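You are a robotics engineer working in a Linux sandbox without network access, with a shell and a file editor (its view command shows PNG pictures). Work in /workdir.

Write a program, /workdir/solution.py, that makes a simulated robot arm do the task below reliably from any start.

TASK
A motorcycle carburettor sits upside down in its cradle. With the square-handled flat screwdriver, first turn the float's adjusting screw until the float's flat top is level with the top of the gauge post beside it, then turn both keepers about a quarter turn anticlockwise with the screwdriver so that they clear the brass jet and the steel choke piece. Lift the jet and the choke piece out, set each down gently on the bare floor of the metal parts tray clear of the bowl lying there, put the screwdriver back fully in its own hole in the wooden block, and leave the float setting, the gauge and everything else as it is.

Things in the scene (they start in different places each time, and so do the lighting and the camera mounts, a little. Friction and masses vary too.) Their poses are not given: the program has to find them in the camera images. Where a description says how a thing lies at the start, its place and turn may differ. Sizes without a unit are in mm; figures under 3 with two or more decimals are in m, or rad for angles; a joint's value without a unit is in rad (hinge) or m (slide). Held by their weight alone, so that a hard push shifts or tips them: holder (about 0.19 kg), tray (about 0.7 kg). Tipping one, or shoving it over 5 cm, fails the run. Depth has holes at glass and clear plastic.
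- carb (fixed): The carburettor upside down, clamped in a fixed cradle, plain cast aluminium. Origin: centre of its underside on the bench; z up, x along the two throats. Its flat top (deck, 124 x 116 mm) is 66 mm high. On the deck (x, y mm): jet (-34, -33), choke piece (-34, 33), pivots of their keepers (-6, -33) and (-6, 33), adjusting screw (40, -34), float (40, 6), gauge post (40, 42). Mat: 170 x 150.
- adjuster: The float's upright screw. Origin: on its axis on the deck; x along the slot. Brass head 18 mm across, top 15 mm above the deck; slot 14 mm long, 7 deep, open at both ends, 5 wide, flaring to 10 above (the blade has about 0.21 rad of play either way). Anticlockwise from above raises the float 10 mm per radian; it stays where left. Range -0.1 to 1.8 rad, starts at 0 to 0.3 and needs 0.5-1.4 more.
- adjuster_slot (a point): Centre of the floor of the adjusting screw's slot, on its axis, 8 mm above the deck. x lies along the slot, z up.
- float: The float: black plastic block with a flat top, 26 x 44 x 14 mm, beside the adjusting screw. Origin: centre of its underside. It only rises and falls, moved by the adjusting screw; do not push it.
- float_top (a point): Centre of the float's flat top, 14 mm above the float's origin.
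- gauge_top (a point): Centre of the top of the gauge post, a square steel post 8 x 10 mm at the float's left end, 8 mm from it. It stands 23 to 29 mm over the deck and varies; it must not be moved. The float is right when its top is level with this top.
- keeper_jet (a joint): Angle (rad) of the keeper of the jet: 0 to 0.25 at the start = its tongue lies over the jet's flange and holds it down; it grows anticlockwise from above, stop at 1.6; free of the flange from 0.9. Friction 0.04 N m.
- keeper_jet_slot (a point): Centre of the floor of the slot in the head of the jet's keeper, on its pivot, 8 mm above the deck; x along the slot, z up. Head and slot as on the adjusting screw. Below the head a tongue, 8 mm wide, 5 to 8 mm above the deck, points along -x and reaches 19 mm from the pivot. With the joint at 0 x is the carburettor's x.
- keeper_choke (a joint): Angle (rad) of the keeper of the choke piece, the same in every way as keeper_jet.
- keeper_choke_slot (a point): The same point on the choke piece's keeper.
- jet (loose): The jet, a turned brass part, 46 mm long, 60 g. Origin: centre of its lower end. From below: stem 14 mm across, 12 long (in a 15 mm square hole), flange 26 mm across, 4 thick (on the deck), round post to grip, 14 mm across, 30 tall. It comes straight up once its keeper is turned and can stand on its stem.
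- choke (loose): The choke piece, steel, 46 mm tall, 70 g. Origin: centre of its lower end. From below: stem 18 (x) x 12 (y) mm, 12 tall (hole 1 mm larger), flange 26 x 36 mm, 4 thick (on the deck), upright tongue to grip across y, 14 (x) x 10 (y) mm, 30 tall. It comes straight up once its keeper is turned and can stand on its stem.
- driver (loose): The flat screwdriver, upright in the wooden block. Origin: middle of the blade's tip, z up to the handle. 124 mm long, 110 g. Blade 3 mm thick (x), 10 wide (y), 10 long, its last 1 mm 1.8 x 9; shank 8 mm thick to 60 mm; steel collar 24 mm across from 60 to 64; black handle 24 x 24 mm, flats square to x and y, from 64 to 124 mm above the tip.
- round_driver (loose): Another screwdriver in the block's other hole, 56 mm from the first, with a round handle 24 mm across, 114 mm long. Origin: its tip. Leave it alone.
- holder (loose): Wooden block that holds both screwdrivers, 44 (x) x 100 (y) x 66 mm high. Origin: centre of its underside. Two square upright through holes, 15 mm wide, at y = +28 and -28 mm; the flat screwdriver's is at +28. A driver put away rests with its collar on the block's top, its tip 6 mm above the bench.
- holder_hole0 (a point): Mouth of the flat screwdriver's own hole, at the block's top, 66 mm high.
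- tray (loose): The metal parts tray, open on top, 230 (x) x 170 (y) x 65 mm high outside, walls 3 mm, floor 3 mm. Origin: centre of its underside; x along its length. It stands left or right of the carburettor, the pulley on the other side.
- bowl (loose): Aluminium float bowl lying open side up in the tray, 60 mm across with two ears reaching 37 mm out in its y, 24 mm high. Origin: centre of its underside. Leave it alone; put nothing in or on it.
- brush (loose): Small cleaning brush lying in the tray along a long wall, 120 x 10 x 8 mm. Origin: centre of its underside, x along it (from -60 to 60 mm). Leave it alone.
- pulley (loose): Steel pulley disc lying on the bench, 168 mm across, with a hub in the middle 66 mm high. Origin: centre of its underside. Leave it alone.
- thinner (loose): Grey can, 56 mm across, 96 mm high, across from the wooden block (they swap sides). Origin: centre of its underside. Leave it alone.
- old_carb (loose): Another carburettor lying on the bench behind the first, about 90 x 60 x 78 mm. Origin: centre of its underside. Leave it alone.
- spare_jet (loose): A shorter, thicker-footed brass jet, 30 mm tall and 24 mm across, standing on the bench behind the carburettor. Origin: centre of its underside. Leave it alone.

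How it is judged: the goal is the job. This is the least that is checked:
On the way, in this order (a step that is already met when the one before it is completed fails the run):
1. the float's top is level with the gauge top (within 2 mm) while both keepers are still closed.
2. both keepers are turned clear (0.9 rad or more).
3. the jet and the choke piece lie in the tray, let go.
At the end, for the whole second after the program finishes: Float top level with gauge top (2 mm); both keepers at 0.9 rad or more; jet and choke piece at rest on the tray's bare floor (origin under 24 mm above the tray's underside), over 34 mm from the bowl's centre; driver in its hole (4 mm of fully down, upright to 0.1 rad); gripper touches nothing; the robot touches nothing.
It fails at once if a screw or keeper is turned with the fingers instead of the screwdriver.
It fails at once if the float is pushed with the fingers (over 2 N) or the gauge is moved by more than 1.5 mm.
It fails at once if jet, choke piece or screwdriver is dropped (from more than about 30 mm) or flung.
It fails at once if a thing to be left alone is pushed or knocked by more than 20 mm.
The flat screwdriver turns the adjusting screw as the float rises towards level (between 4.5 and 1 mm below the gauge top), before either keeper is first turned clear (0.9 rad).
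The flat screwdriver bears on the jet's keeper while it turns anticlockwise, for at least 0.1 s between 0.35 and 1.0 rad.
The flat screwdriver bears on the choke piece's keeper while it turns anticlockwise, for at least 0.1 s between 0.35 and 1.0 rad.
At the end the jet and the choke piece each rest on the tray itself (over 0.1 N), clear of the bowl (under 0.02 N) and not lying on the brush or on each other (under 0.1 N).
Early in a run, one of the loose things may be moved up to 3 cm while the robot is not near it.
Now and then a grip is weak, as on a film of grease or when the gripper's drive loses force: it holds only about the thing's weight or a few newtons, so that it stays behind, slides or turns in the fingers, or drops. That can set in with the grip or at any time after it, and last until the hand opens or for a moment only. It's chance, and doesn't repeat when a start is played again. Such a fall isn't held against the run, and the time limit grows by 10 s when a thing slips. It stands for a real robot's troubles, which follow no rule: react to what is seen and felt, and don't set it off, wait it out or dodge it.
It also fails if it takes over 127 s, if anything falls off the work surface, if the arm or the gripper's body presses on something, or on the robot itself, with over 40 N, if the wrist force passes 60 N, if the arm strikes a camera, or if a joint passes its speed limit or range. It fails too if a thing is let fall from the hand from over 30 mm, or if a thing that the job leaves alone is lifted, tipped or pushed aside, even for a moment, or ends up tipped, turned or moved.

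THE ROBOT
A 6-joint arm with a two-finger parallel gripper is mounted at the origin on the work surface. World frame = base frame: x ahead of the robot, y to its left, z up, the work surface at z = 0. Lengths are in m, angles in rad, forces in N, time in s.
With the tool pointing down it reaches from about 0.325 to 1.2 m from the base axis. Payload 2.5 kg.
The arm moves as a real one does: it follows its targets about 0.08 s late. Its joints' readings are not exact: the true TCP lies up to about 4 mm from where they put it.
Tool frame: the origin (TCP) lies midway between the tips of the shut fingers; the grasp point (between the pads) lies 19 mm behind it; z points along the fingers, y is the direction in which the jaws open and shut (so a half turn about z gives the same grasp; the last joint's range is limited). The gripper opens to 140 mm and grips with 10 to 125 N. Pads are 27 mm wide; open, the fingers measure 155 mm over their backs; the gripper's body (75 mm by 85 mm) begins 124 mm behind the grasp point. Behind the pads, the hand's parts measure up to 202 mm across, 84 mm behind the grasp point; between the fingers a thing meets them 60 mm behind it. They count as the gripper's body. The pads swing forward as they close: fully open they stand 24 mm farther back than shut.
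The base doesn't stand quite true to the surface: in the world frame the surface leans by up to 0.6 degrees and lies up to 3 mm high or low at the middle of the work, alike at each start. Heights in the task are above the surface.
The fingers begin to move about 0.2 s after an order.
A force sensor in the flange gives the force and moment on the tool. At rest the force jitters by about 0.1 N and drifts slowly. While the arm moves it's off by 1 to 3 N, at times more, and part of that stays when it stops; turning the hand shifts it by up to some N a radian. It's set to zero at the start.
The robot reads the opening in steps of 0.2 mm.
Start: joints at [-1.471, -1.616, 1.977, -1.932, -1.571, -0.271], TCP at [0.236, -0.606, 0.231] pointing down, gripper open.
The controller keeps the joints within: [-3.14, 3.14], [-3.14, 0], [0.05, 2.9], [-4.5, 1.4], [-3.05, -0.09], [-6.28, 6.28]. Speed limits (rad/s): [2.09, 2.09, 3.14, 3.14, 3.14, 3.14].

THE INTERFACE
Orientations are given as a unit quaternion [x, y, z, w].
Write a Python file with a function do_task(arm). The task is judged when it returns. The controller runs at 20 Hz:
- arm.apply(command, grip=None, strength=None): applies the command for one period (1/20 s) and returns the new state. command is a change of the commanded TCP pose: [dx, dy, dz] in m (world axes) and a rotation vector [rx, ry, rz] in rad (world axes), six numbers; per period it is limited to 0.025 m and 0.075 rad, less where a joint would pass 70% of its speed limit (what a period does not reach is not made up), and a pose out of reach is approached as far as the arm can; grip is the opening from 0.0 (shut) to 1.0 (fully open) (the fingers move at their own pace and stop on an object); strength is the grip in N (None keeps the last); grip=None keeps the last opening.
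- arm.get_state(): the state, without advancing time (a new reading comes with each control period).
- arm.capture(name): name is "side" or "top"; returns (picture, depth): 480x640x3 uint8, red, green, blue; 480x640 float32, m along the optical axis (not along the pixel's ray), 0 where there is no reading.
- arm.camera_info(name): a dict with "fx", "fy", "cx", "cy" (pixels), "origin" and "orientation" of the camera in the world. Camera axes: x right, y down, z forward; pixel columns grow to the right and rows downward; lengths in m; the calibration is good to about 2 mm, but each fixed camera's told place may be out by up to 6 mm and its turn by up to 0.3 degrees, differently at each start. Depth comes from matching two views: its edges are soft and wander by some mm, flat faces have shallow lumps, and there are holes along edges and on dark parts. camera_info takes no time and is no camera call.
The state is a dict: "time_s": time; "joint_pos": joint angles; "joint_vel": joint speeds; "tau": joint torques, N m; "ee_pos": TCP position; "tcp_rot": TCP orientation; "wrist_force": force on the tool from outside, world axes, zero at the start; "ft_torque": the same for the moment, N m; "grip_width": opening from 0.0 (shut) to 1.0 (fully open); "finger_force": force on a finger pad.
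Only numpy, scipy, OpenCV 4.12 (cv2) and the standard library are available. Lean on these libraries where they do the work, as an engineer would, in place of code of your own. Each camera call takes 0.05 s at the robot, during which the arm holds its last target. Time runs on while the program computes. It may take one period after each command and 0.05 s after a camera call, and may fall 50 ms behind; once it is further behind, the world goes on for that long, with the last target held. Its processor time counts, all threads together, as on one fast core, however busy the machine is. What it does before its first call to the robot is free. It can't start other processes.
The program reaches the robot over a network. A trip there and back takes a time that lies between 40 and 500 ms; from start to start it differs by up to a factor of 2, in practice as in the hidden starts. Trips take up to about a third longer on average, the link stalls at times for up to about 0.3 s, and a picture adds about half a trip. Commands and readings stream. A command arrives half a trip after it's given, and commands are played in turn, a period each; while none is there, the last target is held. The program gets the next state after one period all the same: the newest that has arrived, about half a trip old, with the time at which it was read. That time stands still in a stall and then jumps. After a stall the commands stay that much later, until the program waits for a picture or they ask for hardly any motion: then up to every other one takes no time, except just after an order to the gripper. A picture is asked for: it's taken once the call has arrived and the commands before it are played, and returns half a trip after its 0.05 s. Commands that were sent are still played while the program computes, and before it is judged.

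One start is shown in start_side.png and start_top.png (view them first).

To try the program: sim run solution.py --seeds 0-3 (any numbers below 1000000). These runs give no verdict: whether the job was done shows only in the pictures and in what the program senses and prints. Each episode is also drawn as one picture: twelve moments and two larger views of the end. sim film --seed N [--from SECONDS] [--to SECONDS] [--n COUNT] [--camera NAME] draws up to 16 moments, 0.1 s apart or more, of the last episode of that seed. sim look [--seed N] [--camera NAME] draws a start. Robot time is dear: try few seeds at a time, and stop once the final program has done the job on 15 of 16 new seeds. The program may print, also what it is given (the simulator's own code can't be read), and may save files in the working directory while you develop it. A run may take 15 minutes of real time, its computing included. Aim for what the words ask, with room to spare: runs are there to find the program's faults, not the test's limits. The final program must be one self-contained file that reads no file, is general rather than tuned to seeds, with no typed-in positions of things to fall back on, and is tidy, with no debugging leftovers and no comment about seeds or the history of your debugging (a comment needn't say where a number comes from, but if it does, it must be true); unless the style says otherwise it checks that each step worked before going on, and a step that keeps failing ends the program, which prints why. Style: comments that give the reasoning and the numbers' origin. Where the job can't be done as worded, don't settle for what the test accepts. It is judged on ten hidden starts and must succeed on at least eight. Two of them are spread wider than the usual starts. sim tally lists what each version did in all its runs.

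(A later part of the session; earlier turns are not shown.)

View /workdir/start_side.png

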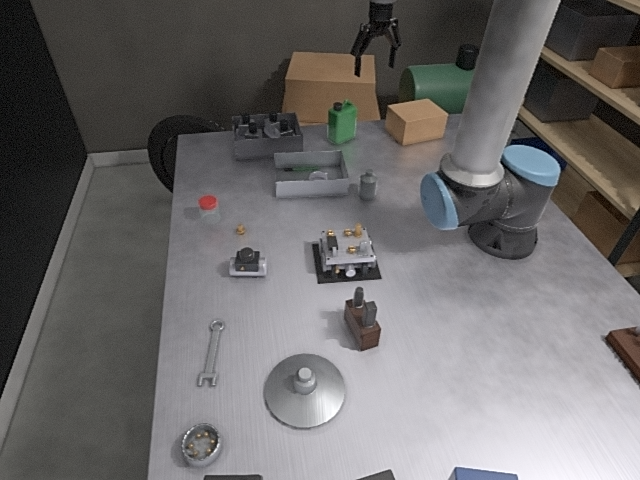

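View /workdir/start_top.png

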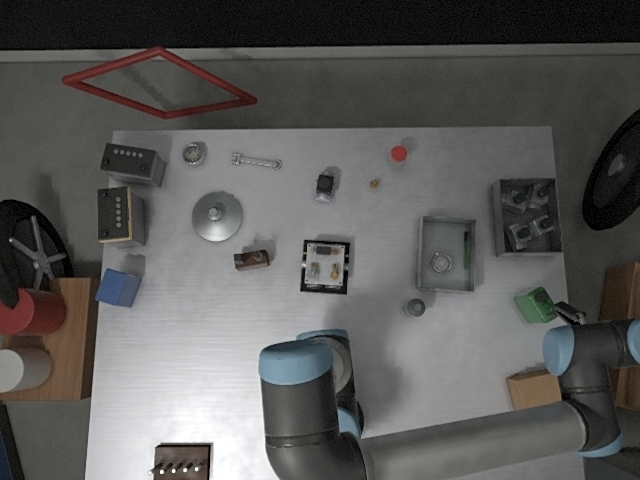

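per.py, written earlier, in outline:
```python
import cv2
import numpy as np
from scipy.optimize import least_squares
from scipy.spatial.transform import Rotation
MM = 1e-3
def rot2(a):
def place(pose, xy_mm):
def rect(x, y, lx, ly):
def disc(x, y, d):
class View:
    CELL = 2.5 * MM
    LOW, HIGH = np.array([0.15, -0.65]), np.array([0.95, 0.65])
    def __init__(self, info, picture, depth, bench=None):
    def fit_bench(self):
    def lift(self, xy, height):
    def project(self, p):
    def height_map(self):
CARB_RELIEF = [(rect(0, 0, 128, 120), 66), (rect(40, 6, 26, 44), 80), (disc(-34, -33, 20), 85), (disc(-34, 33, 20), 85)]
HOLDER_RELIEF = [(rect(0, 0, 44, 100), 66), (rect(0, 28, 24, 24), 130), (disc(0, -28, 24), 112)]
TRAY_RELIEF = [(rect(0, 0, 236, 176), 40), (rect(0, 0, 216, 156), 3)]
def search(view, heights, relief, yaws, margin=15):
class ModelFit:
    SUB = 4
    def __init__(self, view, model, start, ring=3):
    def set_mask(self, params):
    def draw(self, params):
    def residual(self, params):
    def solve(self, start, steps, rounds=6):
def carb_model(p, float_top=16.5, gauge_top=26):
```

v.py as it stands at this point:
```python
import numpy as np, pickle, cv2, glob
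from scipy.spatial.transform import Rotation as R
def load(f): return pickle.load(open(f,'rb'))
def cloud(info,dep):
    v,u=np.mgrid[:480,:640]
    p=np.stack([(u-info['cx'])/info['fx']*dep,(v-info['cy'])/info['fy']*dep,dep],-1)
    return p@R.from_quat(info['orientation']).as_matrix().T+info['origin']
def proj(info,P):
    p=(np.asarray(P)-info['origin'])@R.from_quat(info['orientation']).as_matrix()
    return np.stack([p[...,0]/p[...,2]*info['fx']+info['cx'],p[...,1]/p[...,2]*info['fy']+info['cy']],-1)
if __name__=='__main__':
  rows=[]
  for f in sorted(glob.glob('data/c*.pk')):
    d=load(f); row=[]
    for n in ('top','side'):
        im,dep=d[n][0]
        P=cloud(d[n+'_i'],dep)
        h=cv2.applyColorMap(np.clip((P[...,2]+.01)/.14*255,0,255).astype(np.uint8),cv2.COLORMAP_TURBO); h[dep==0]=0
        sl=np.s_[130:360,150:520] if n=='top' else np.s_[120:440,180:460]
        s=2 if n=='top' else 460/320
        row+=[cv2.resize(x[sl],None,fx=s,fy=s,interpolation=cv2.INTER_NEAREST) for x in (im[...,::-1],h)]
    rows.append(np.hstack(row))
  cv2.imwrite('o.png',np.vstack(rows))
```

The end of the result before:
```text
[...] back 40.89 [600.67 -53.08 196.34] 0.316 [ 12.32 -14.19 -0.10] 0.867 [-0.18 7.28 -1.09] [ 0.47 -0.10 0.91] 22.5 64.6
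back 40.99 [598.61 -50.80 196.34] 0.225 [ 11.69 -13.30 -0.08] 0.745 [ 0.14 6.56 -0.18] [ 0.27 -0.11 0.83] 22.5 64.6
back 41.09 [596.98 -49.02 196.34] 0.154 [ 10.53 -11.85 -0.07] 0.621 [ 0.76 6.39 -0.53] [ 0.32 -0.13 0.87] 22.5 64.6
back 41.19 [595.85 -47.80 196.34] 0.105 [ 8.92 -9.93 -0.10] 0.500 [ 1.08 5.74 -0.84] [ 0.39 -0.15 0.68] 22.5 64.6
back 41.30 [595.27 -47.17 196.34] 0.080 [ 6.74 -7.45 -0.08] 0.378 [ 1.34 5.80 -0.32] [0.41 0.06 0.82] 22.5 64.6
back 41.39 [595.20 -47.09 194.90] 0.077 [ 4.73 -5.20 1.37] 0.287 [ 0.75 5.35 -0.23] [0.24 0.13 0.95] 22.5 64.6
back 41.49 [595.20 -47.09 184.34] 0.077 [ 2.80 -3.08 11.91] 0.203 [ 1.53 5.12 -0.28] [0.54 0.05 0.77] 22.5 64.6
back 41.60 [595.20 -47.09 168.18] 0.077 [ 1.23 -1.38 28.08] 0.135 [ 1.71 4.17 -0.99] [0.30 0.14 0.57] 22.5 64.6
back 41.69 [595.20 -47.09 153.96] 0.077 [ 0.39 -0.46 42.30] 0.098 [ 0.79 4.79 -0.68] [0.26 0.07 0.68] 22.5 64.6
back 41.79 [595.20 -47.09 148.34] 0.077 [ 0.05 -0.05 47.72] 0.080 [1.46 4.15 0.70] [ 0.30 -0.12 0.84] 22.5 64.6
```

```bash
cd /workdir; cat > t2.py <<'E'
from per import *
from v import load,glob
import time
from scipy.ndimage import map_coordinates
np.set_printoptions(precision=2,suppress=True,linewidth=200)
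def rectify(view,pose,gx,gy,h):
    xy=place(pose,np.stack(np.meshgrid(gx,gy,indexing='ij'),-1).reshape(-1,2))
    uv=view.project(view.lift(xy,h*MM)).reshape(len(gx),len(gy),2).astype(np.float32)
    return cv2.remap(view.picture,uv[...,0],uv[...,1],cv2.INTER_LINEAR),xy
rows=[]
for f in sorted(glob.glob('data/s*.pk')):
    d=load(f)
    V={n:View(d[n+'_i'],*d[n][0]) for n in ('top','side')}
    H=V['top'].height_map()
    t,st=search(V['top'],H,TRAY_RELIEF,np.arange(-.7,.71,.04))
    gx,gy=np.arange(-130,131,2.),np.arange(-100,101,2.)
    im,xy=rectify(V['top'],t,gx,gy,24)
    hh=map_coordinates(H,((xy-View.LOW)/View.CELL).T,order=1).reshape(im.shape[:2]).astype(np.float32)
    g=np.log(im.mean(2)+10)
    dx,dy=cv2.Sobel(g,cv2.CV_32F,0,1),cv2.Sobel(g,cv2.CV_32F,1,0)
    a,b=np.mgrid[-20:21,-20:21]*2.; r=np.hypot(a,b)+1e-6; ring=np.exp(-((r-28)/4)**2); 
    m=np.hypot(dx,dy)+1e-6; w=np.minimum(m,.4)/m**2
    sc=cv2.filter2D((dx*dx-dy*dy)*w,-1,ring*(a*a-b*b)/r**2/ring.sum())+cv2.filter2D(2*dx*dy*w,-1,ring*2*a*b/r**2/ring.sum())
    inside=(abs(gx)[:,None]<=88)&(abs(gy)<=58); sc[~inside]=0
    i,j=np.unravel_index(sc.argmax(),sc.shape); s2=sc.copy(); cv2.circle(s2,(int(j),int(i)),8,0,-1)
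    im2,_=rectify(V['top'],t,gx,gy,9)
    green=(im2[...,1]-(im2[...,0]+im2[...,2])/2)/(im2.mean(2)+10); green-=np.median(green)
    ii,jj=np.nonzero(green>.15)
    print(f[5:8],round(st,2),gx[i],gy[j],sc.max().round(3),s2.max().round(3),'green',green.max().round(2),len(ii),gx[ii].min(),gx[ii].max(),np.median(gy[jj]))
    o=np.clip(im[...,::-1]/np.median(im)*110,0,255).astype(np.uint8).copy(); cv2.circle(o,(int(j),int(i)),19,(0,0,255)); o[green>.15]=(0,255,255)
    rows.append(np.hstack([o,cv2.applyColorMap(np.clip(hh*5+30,0,255).astype(np.uint8),cv2.COLORMAP_TURBO)]))
cv2.imwrite('o.png',cv2.resize(np.vstack([np.hstack(rows[i:i+5]) for i in range(0,20,5)]),None,fx=1.7,fy=1.7))
E
OMP_NUM_THREADS=1 python3 t2.py
cat > t3.py <<'E'
from per import *
from v import load,glob
import pickle
np.set_printoptions(precision=2,suppress=True,linewidth=200)
def m(p): 
    pose,pr=carb_model(p[:3],p[3],p[4]); return pose,pr
def go(v,c,f0):
    x=np.r_[c,f0,26]; x,q=ModelFit(v,m,x).solve(x,[1e-3,1e-3,.02,1.5,1.5],12); return x[3:],round(float(q),2)
for f in sorted(glob.glob('data/s*.pk')):
    d=load(f)
    V={n:View(d[n+'_i'],*d[n][0]) for n in ('top','side')}
    c,_=search(V['top'],V['top'].height_map(),CARB_RELIEF,np.arange(-.7,.71,.1))
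    for n in V: c,_=ModelFit(V[n],carb_model,c).solve(c,[1e-3,1e-3,.02],12)
    print(f[5:8],*go(V['side'],c,16),*go(V['side'],c,22))
i,(p,dd),c,b=pickle.load(open('after.pk','rb')); v=View(i,p,dd,b); print(go(v,c,22),go(v,c,28))
E
OMP_NUM_THREADS=1 python3 t3.py
```

View /workdir/o.png

```text
s00 0.71 46.0 -2.0 0.225 0.173 green 0.23 130 -24.0 48.0 -78.0
s01 0.72 -28.0 34.0 0.255 0.158 green 0.21 166 -66.0 10.0 -64.0
s02 0.71 -16.0 4.0 0.229 0.21 green 0.17 25 -36.0 -8.0 -78.0
s03 0.7 4.0 4.0 0.236 0.18 green 0.29 295 -40.0 46.0 -68.0
s04 0.75 30.0 8.0 0.24 0.22 green 0.17 49 -24.0 44.0 -74.0
s05 0.72 -64.0 30.0 0.198 0.187 green 0.24 238 -36.0 44.0 -64.0
s00 [13.91 25.12] 0.81 [13.86 25.  ] 0.81
s01 [17.43 37.74] 0.41 [17.47 38.18] 0.42
s02 [14.82 27.93] 0.88 [14.91 27.93] 0.88
s03 [14.58 26.5 ] 0.77 [14.77 26.38] 0.77
s04 [19.08 29.83] 0.72 [19.03 29.88] 0.72
s05 [17.45 24.82] 0.8 [17.5  24.33] 0.8
s06 [17.88 23.04] 0.85 [17.88 23.08] 0.85
s07 [17.31 24.94] 0.84 [17.57 24.9 ] 0.84
s08 [16.88 25.85] 0.64 [17.15 25.79] 0.65
s09 [17.57 26.13] 0.84 [17.75 25.95] 0.84
s10 [13.23 23.43] 0.78 [14.3 24.1] 0.78
s11 [13.77 22.67] 0.62 [13.82 22.58] 0.62
s12 [16.94 28.56] 0.67 [17.55 28.47] 0.66
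s13 [16.06 28.29] 0.88 [16.15 28.37] 0.88
s14 [12.2  29.96] 0.71 [12.34 29.64] 0.72
s15 [17.47 27.31] 0.59 [18.   27.43] 0.59
s16 [12.92 25.94] 0.74 [12.93 25.92] 0.74
s17 [13.31 26.47] 0.83 [13.18 26.27] 0.83
s18 [12.98 25.85] 0.75 [12.99 25.86] 0.75
s19 [11.75 23.64] 0.67 [11.69 23.73] 0.67
(array([20.17, 37.58]), 0.41) (array([17.72, 37.37]), 0.4)
Traceback (most recent call last):
  File "/workdir/t2.py", line 29, in <module>
    print(f[5:8],round(st,2),gx[i],gy[j],sc.max().round(3),s2.max().round(3),'green',green.max().round(2),len(ii),gx[ii].min(),gx[ii].max(),np.median(gy[jj]))
                                                                                                                  ~~~~~~~~~~^^
ValueError: zero-size array to reduction operation minimum which has no identity
```

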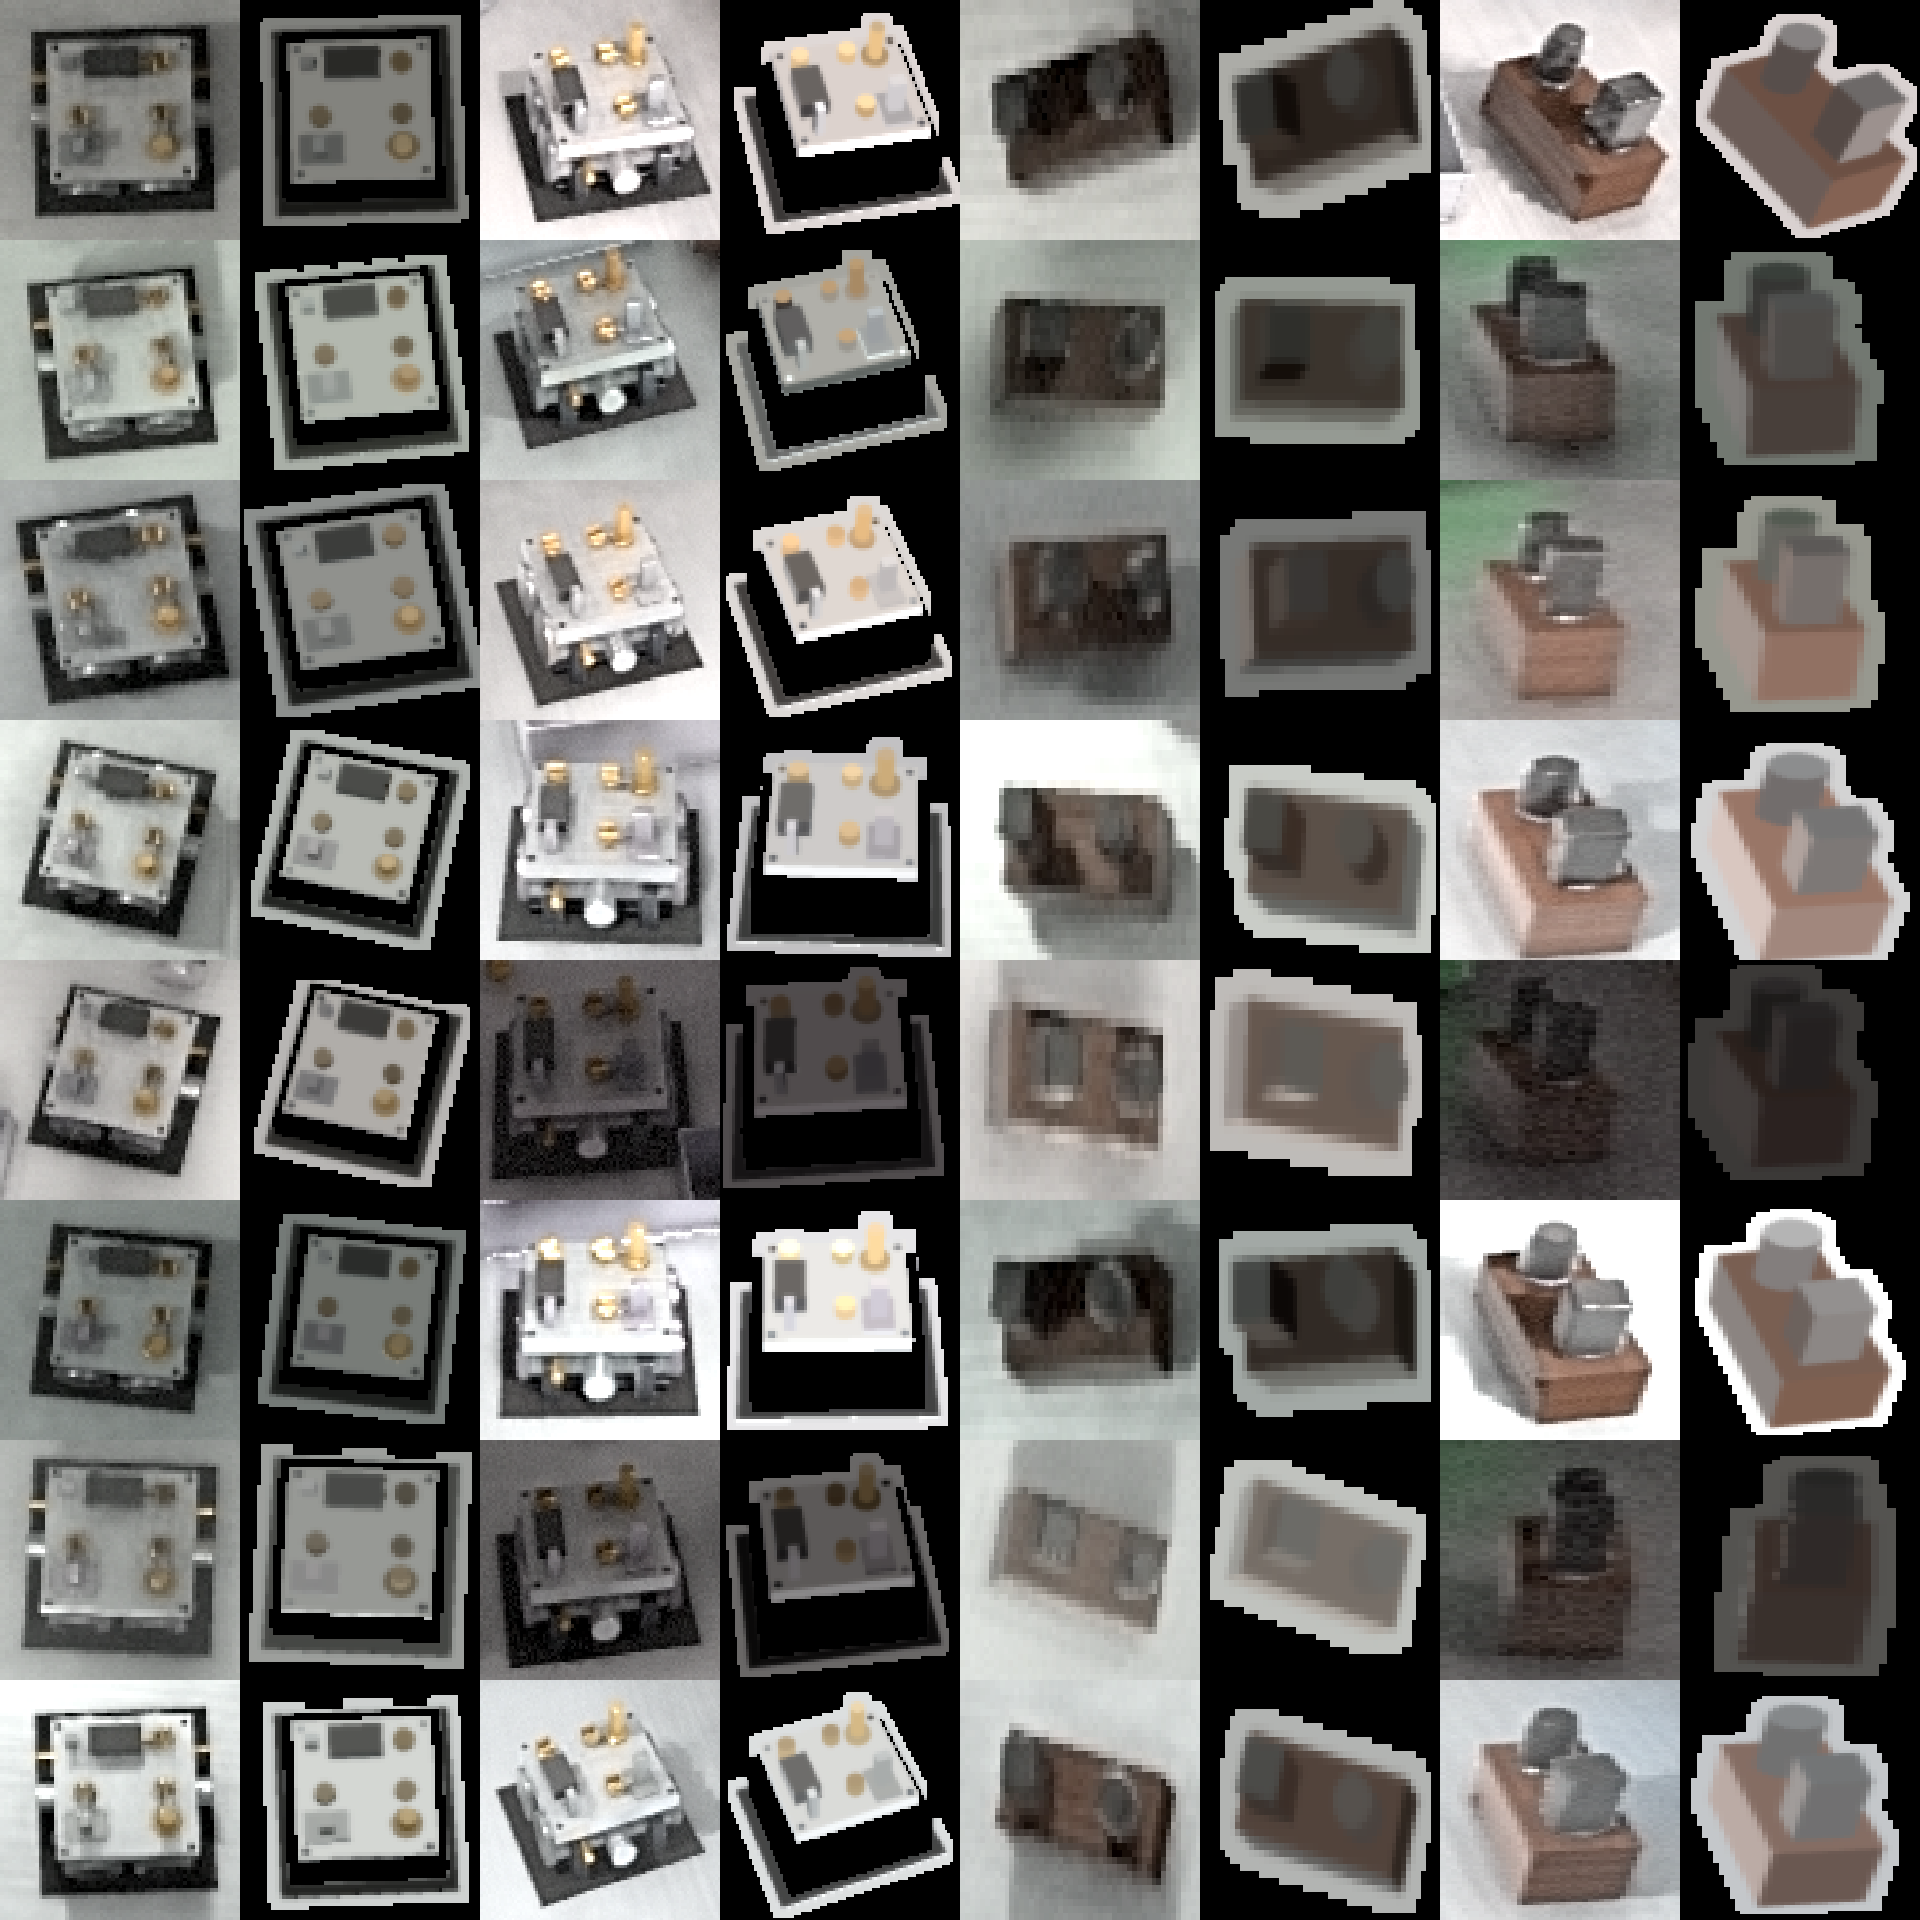

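```bash
cd /workdir; sed -i 's/,gx\[ii\].min(),gx\[ii\].max(),np.median(gy\[jj\]))/)/' t2.py; OMP_NUM_THREADS=1 python3 t2.py | awk '{printf "%s %s %s %s %s %s %s| ", $1,$3,$4,$5,$6,$8,$9}'
```

View /workdir/o.png

```text
s00 46.0 -2.0 0.225 0.173 0.23 130| s01 -28.0 34.0 0.255 0.158 0.21 166| s02 -16.0 4.0 0.229 0.21 0.17 25| s03 4.0 4.0 0.236 0.18 0.29 295| s04 30.0 8.0 0.24 0.22 0.17 49| s05 -64.0 30.0 0.198 0.187 0.24 238| s06 -18.0 -2.0 0.219 0.214 0.13 0| s07 20.0 24.0 0.265 0.175 0.21 236| s08 18.0 0.0 0.217 0.192 0.18 118| s09 64.0 8.0 0.231 0.152 0.21 194| s10 10.0 4.0 0.218 0.169 0.18 29| s11 2.0 -6.0 0.185 0.159 0.21 164| s12 -58.0 -8.0 0.242 0.189 0.2 63| s13 46.0 34.0 0.193 0.166 0.15 4| s14 -76.0 34.0 0.24 0.161 0.2 96| s15 48.0 0.0 0.248 0.191 0.1 0| s16 -2.0 24.0 0.261 0.207 0.17 19| s17 -24.0 22.0 0.245 0.153 0.21 108| s18 -80.0 12.0 0.221 0.154 0.17 69| s19 -42.0 18.0 0.221 0.198 0.18 47|
```

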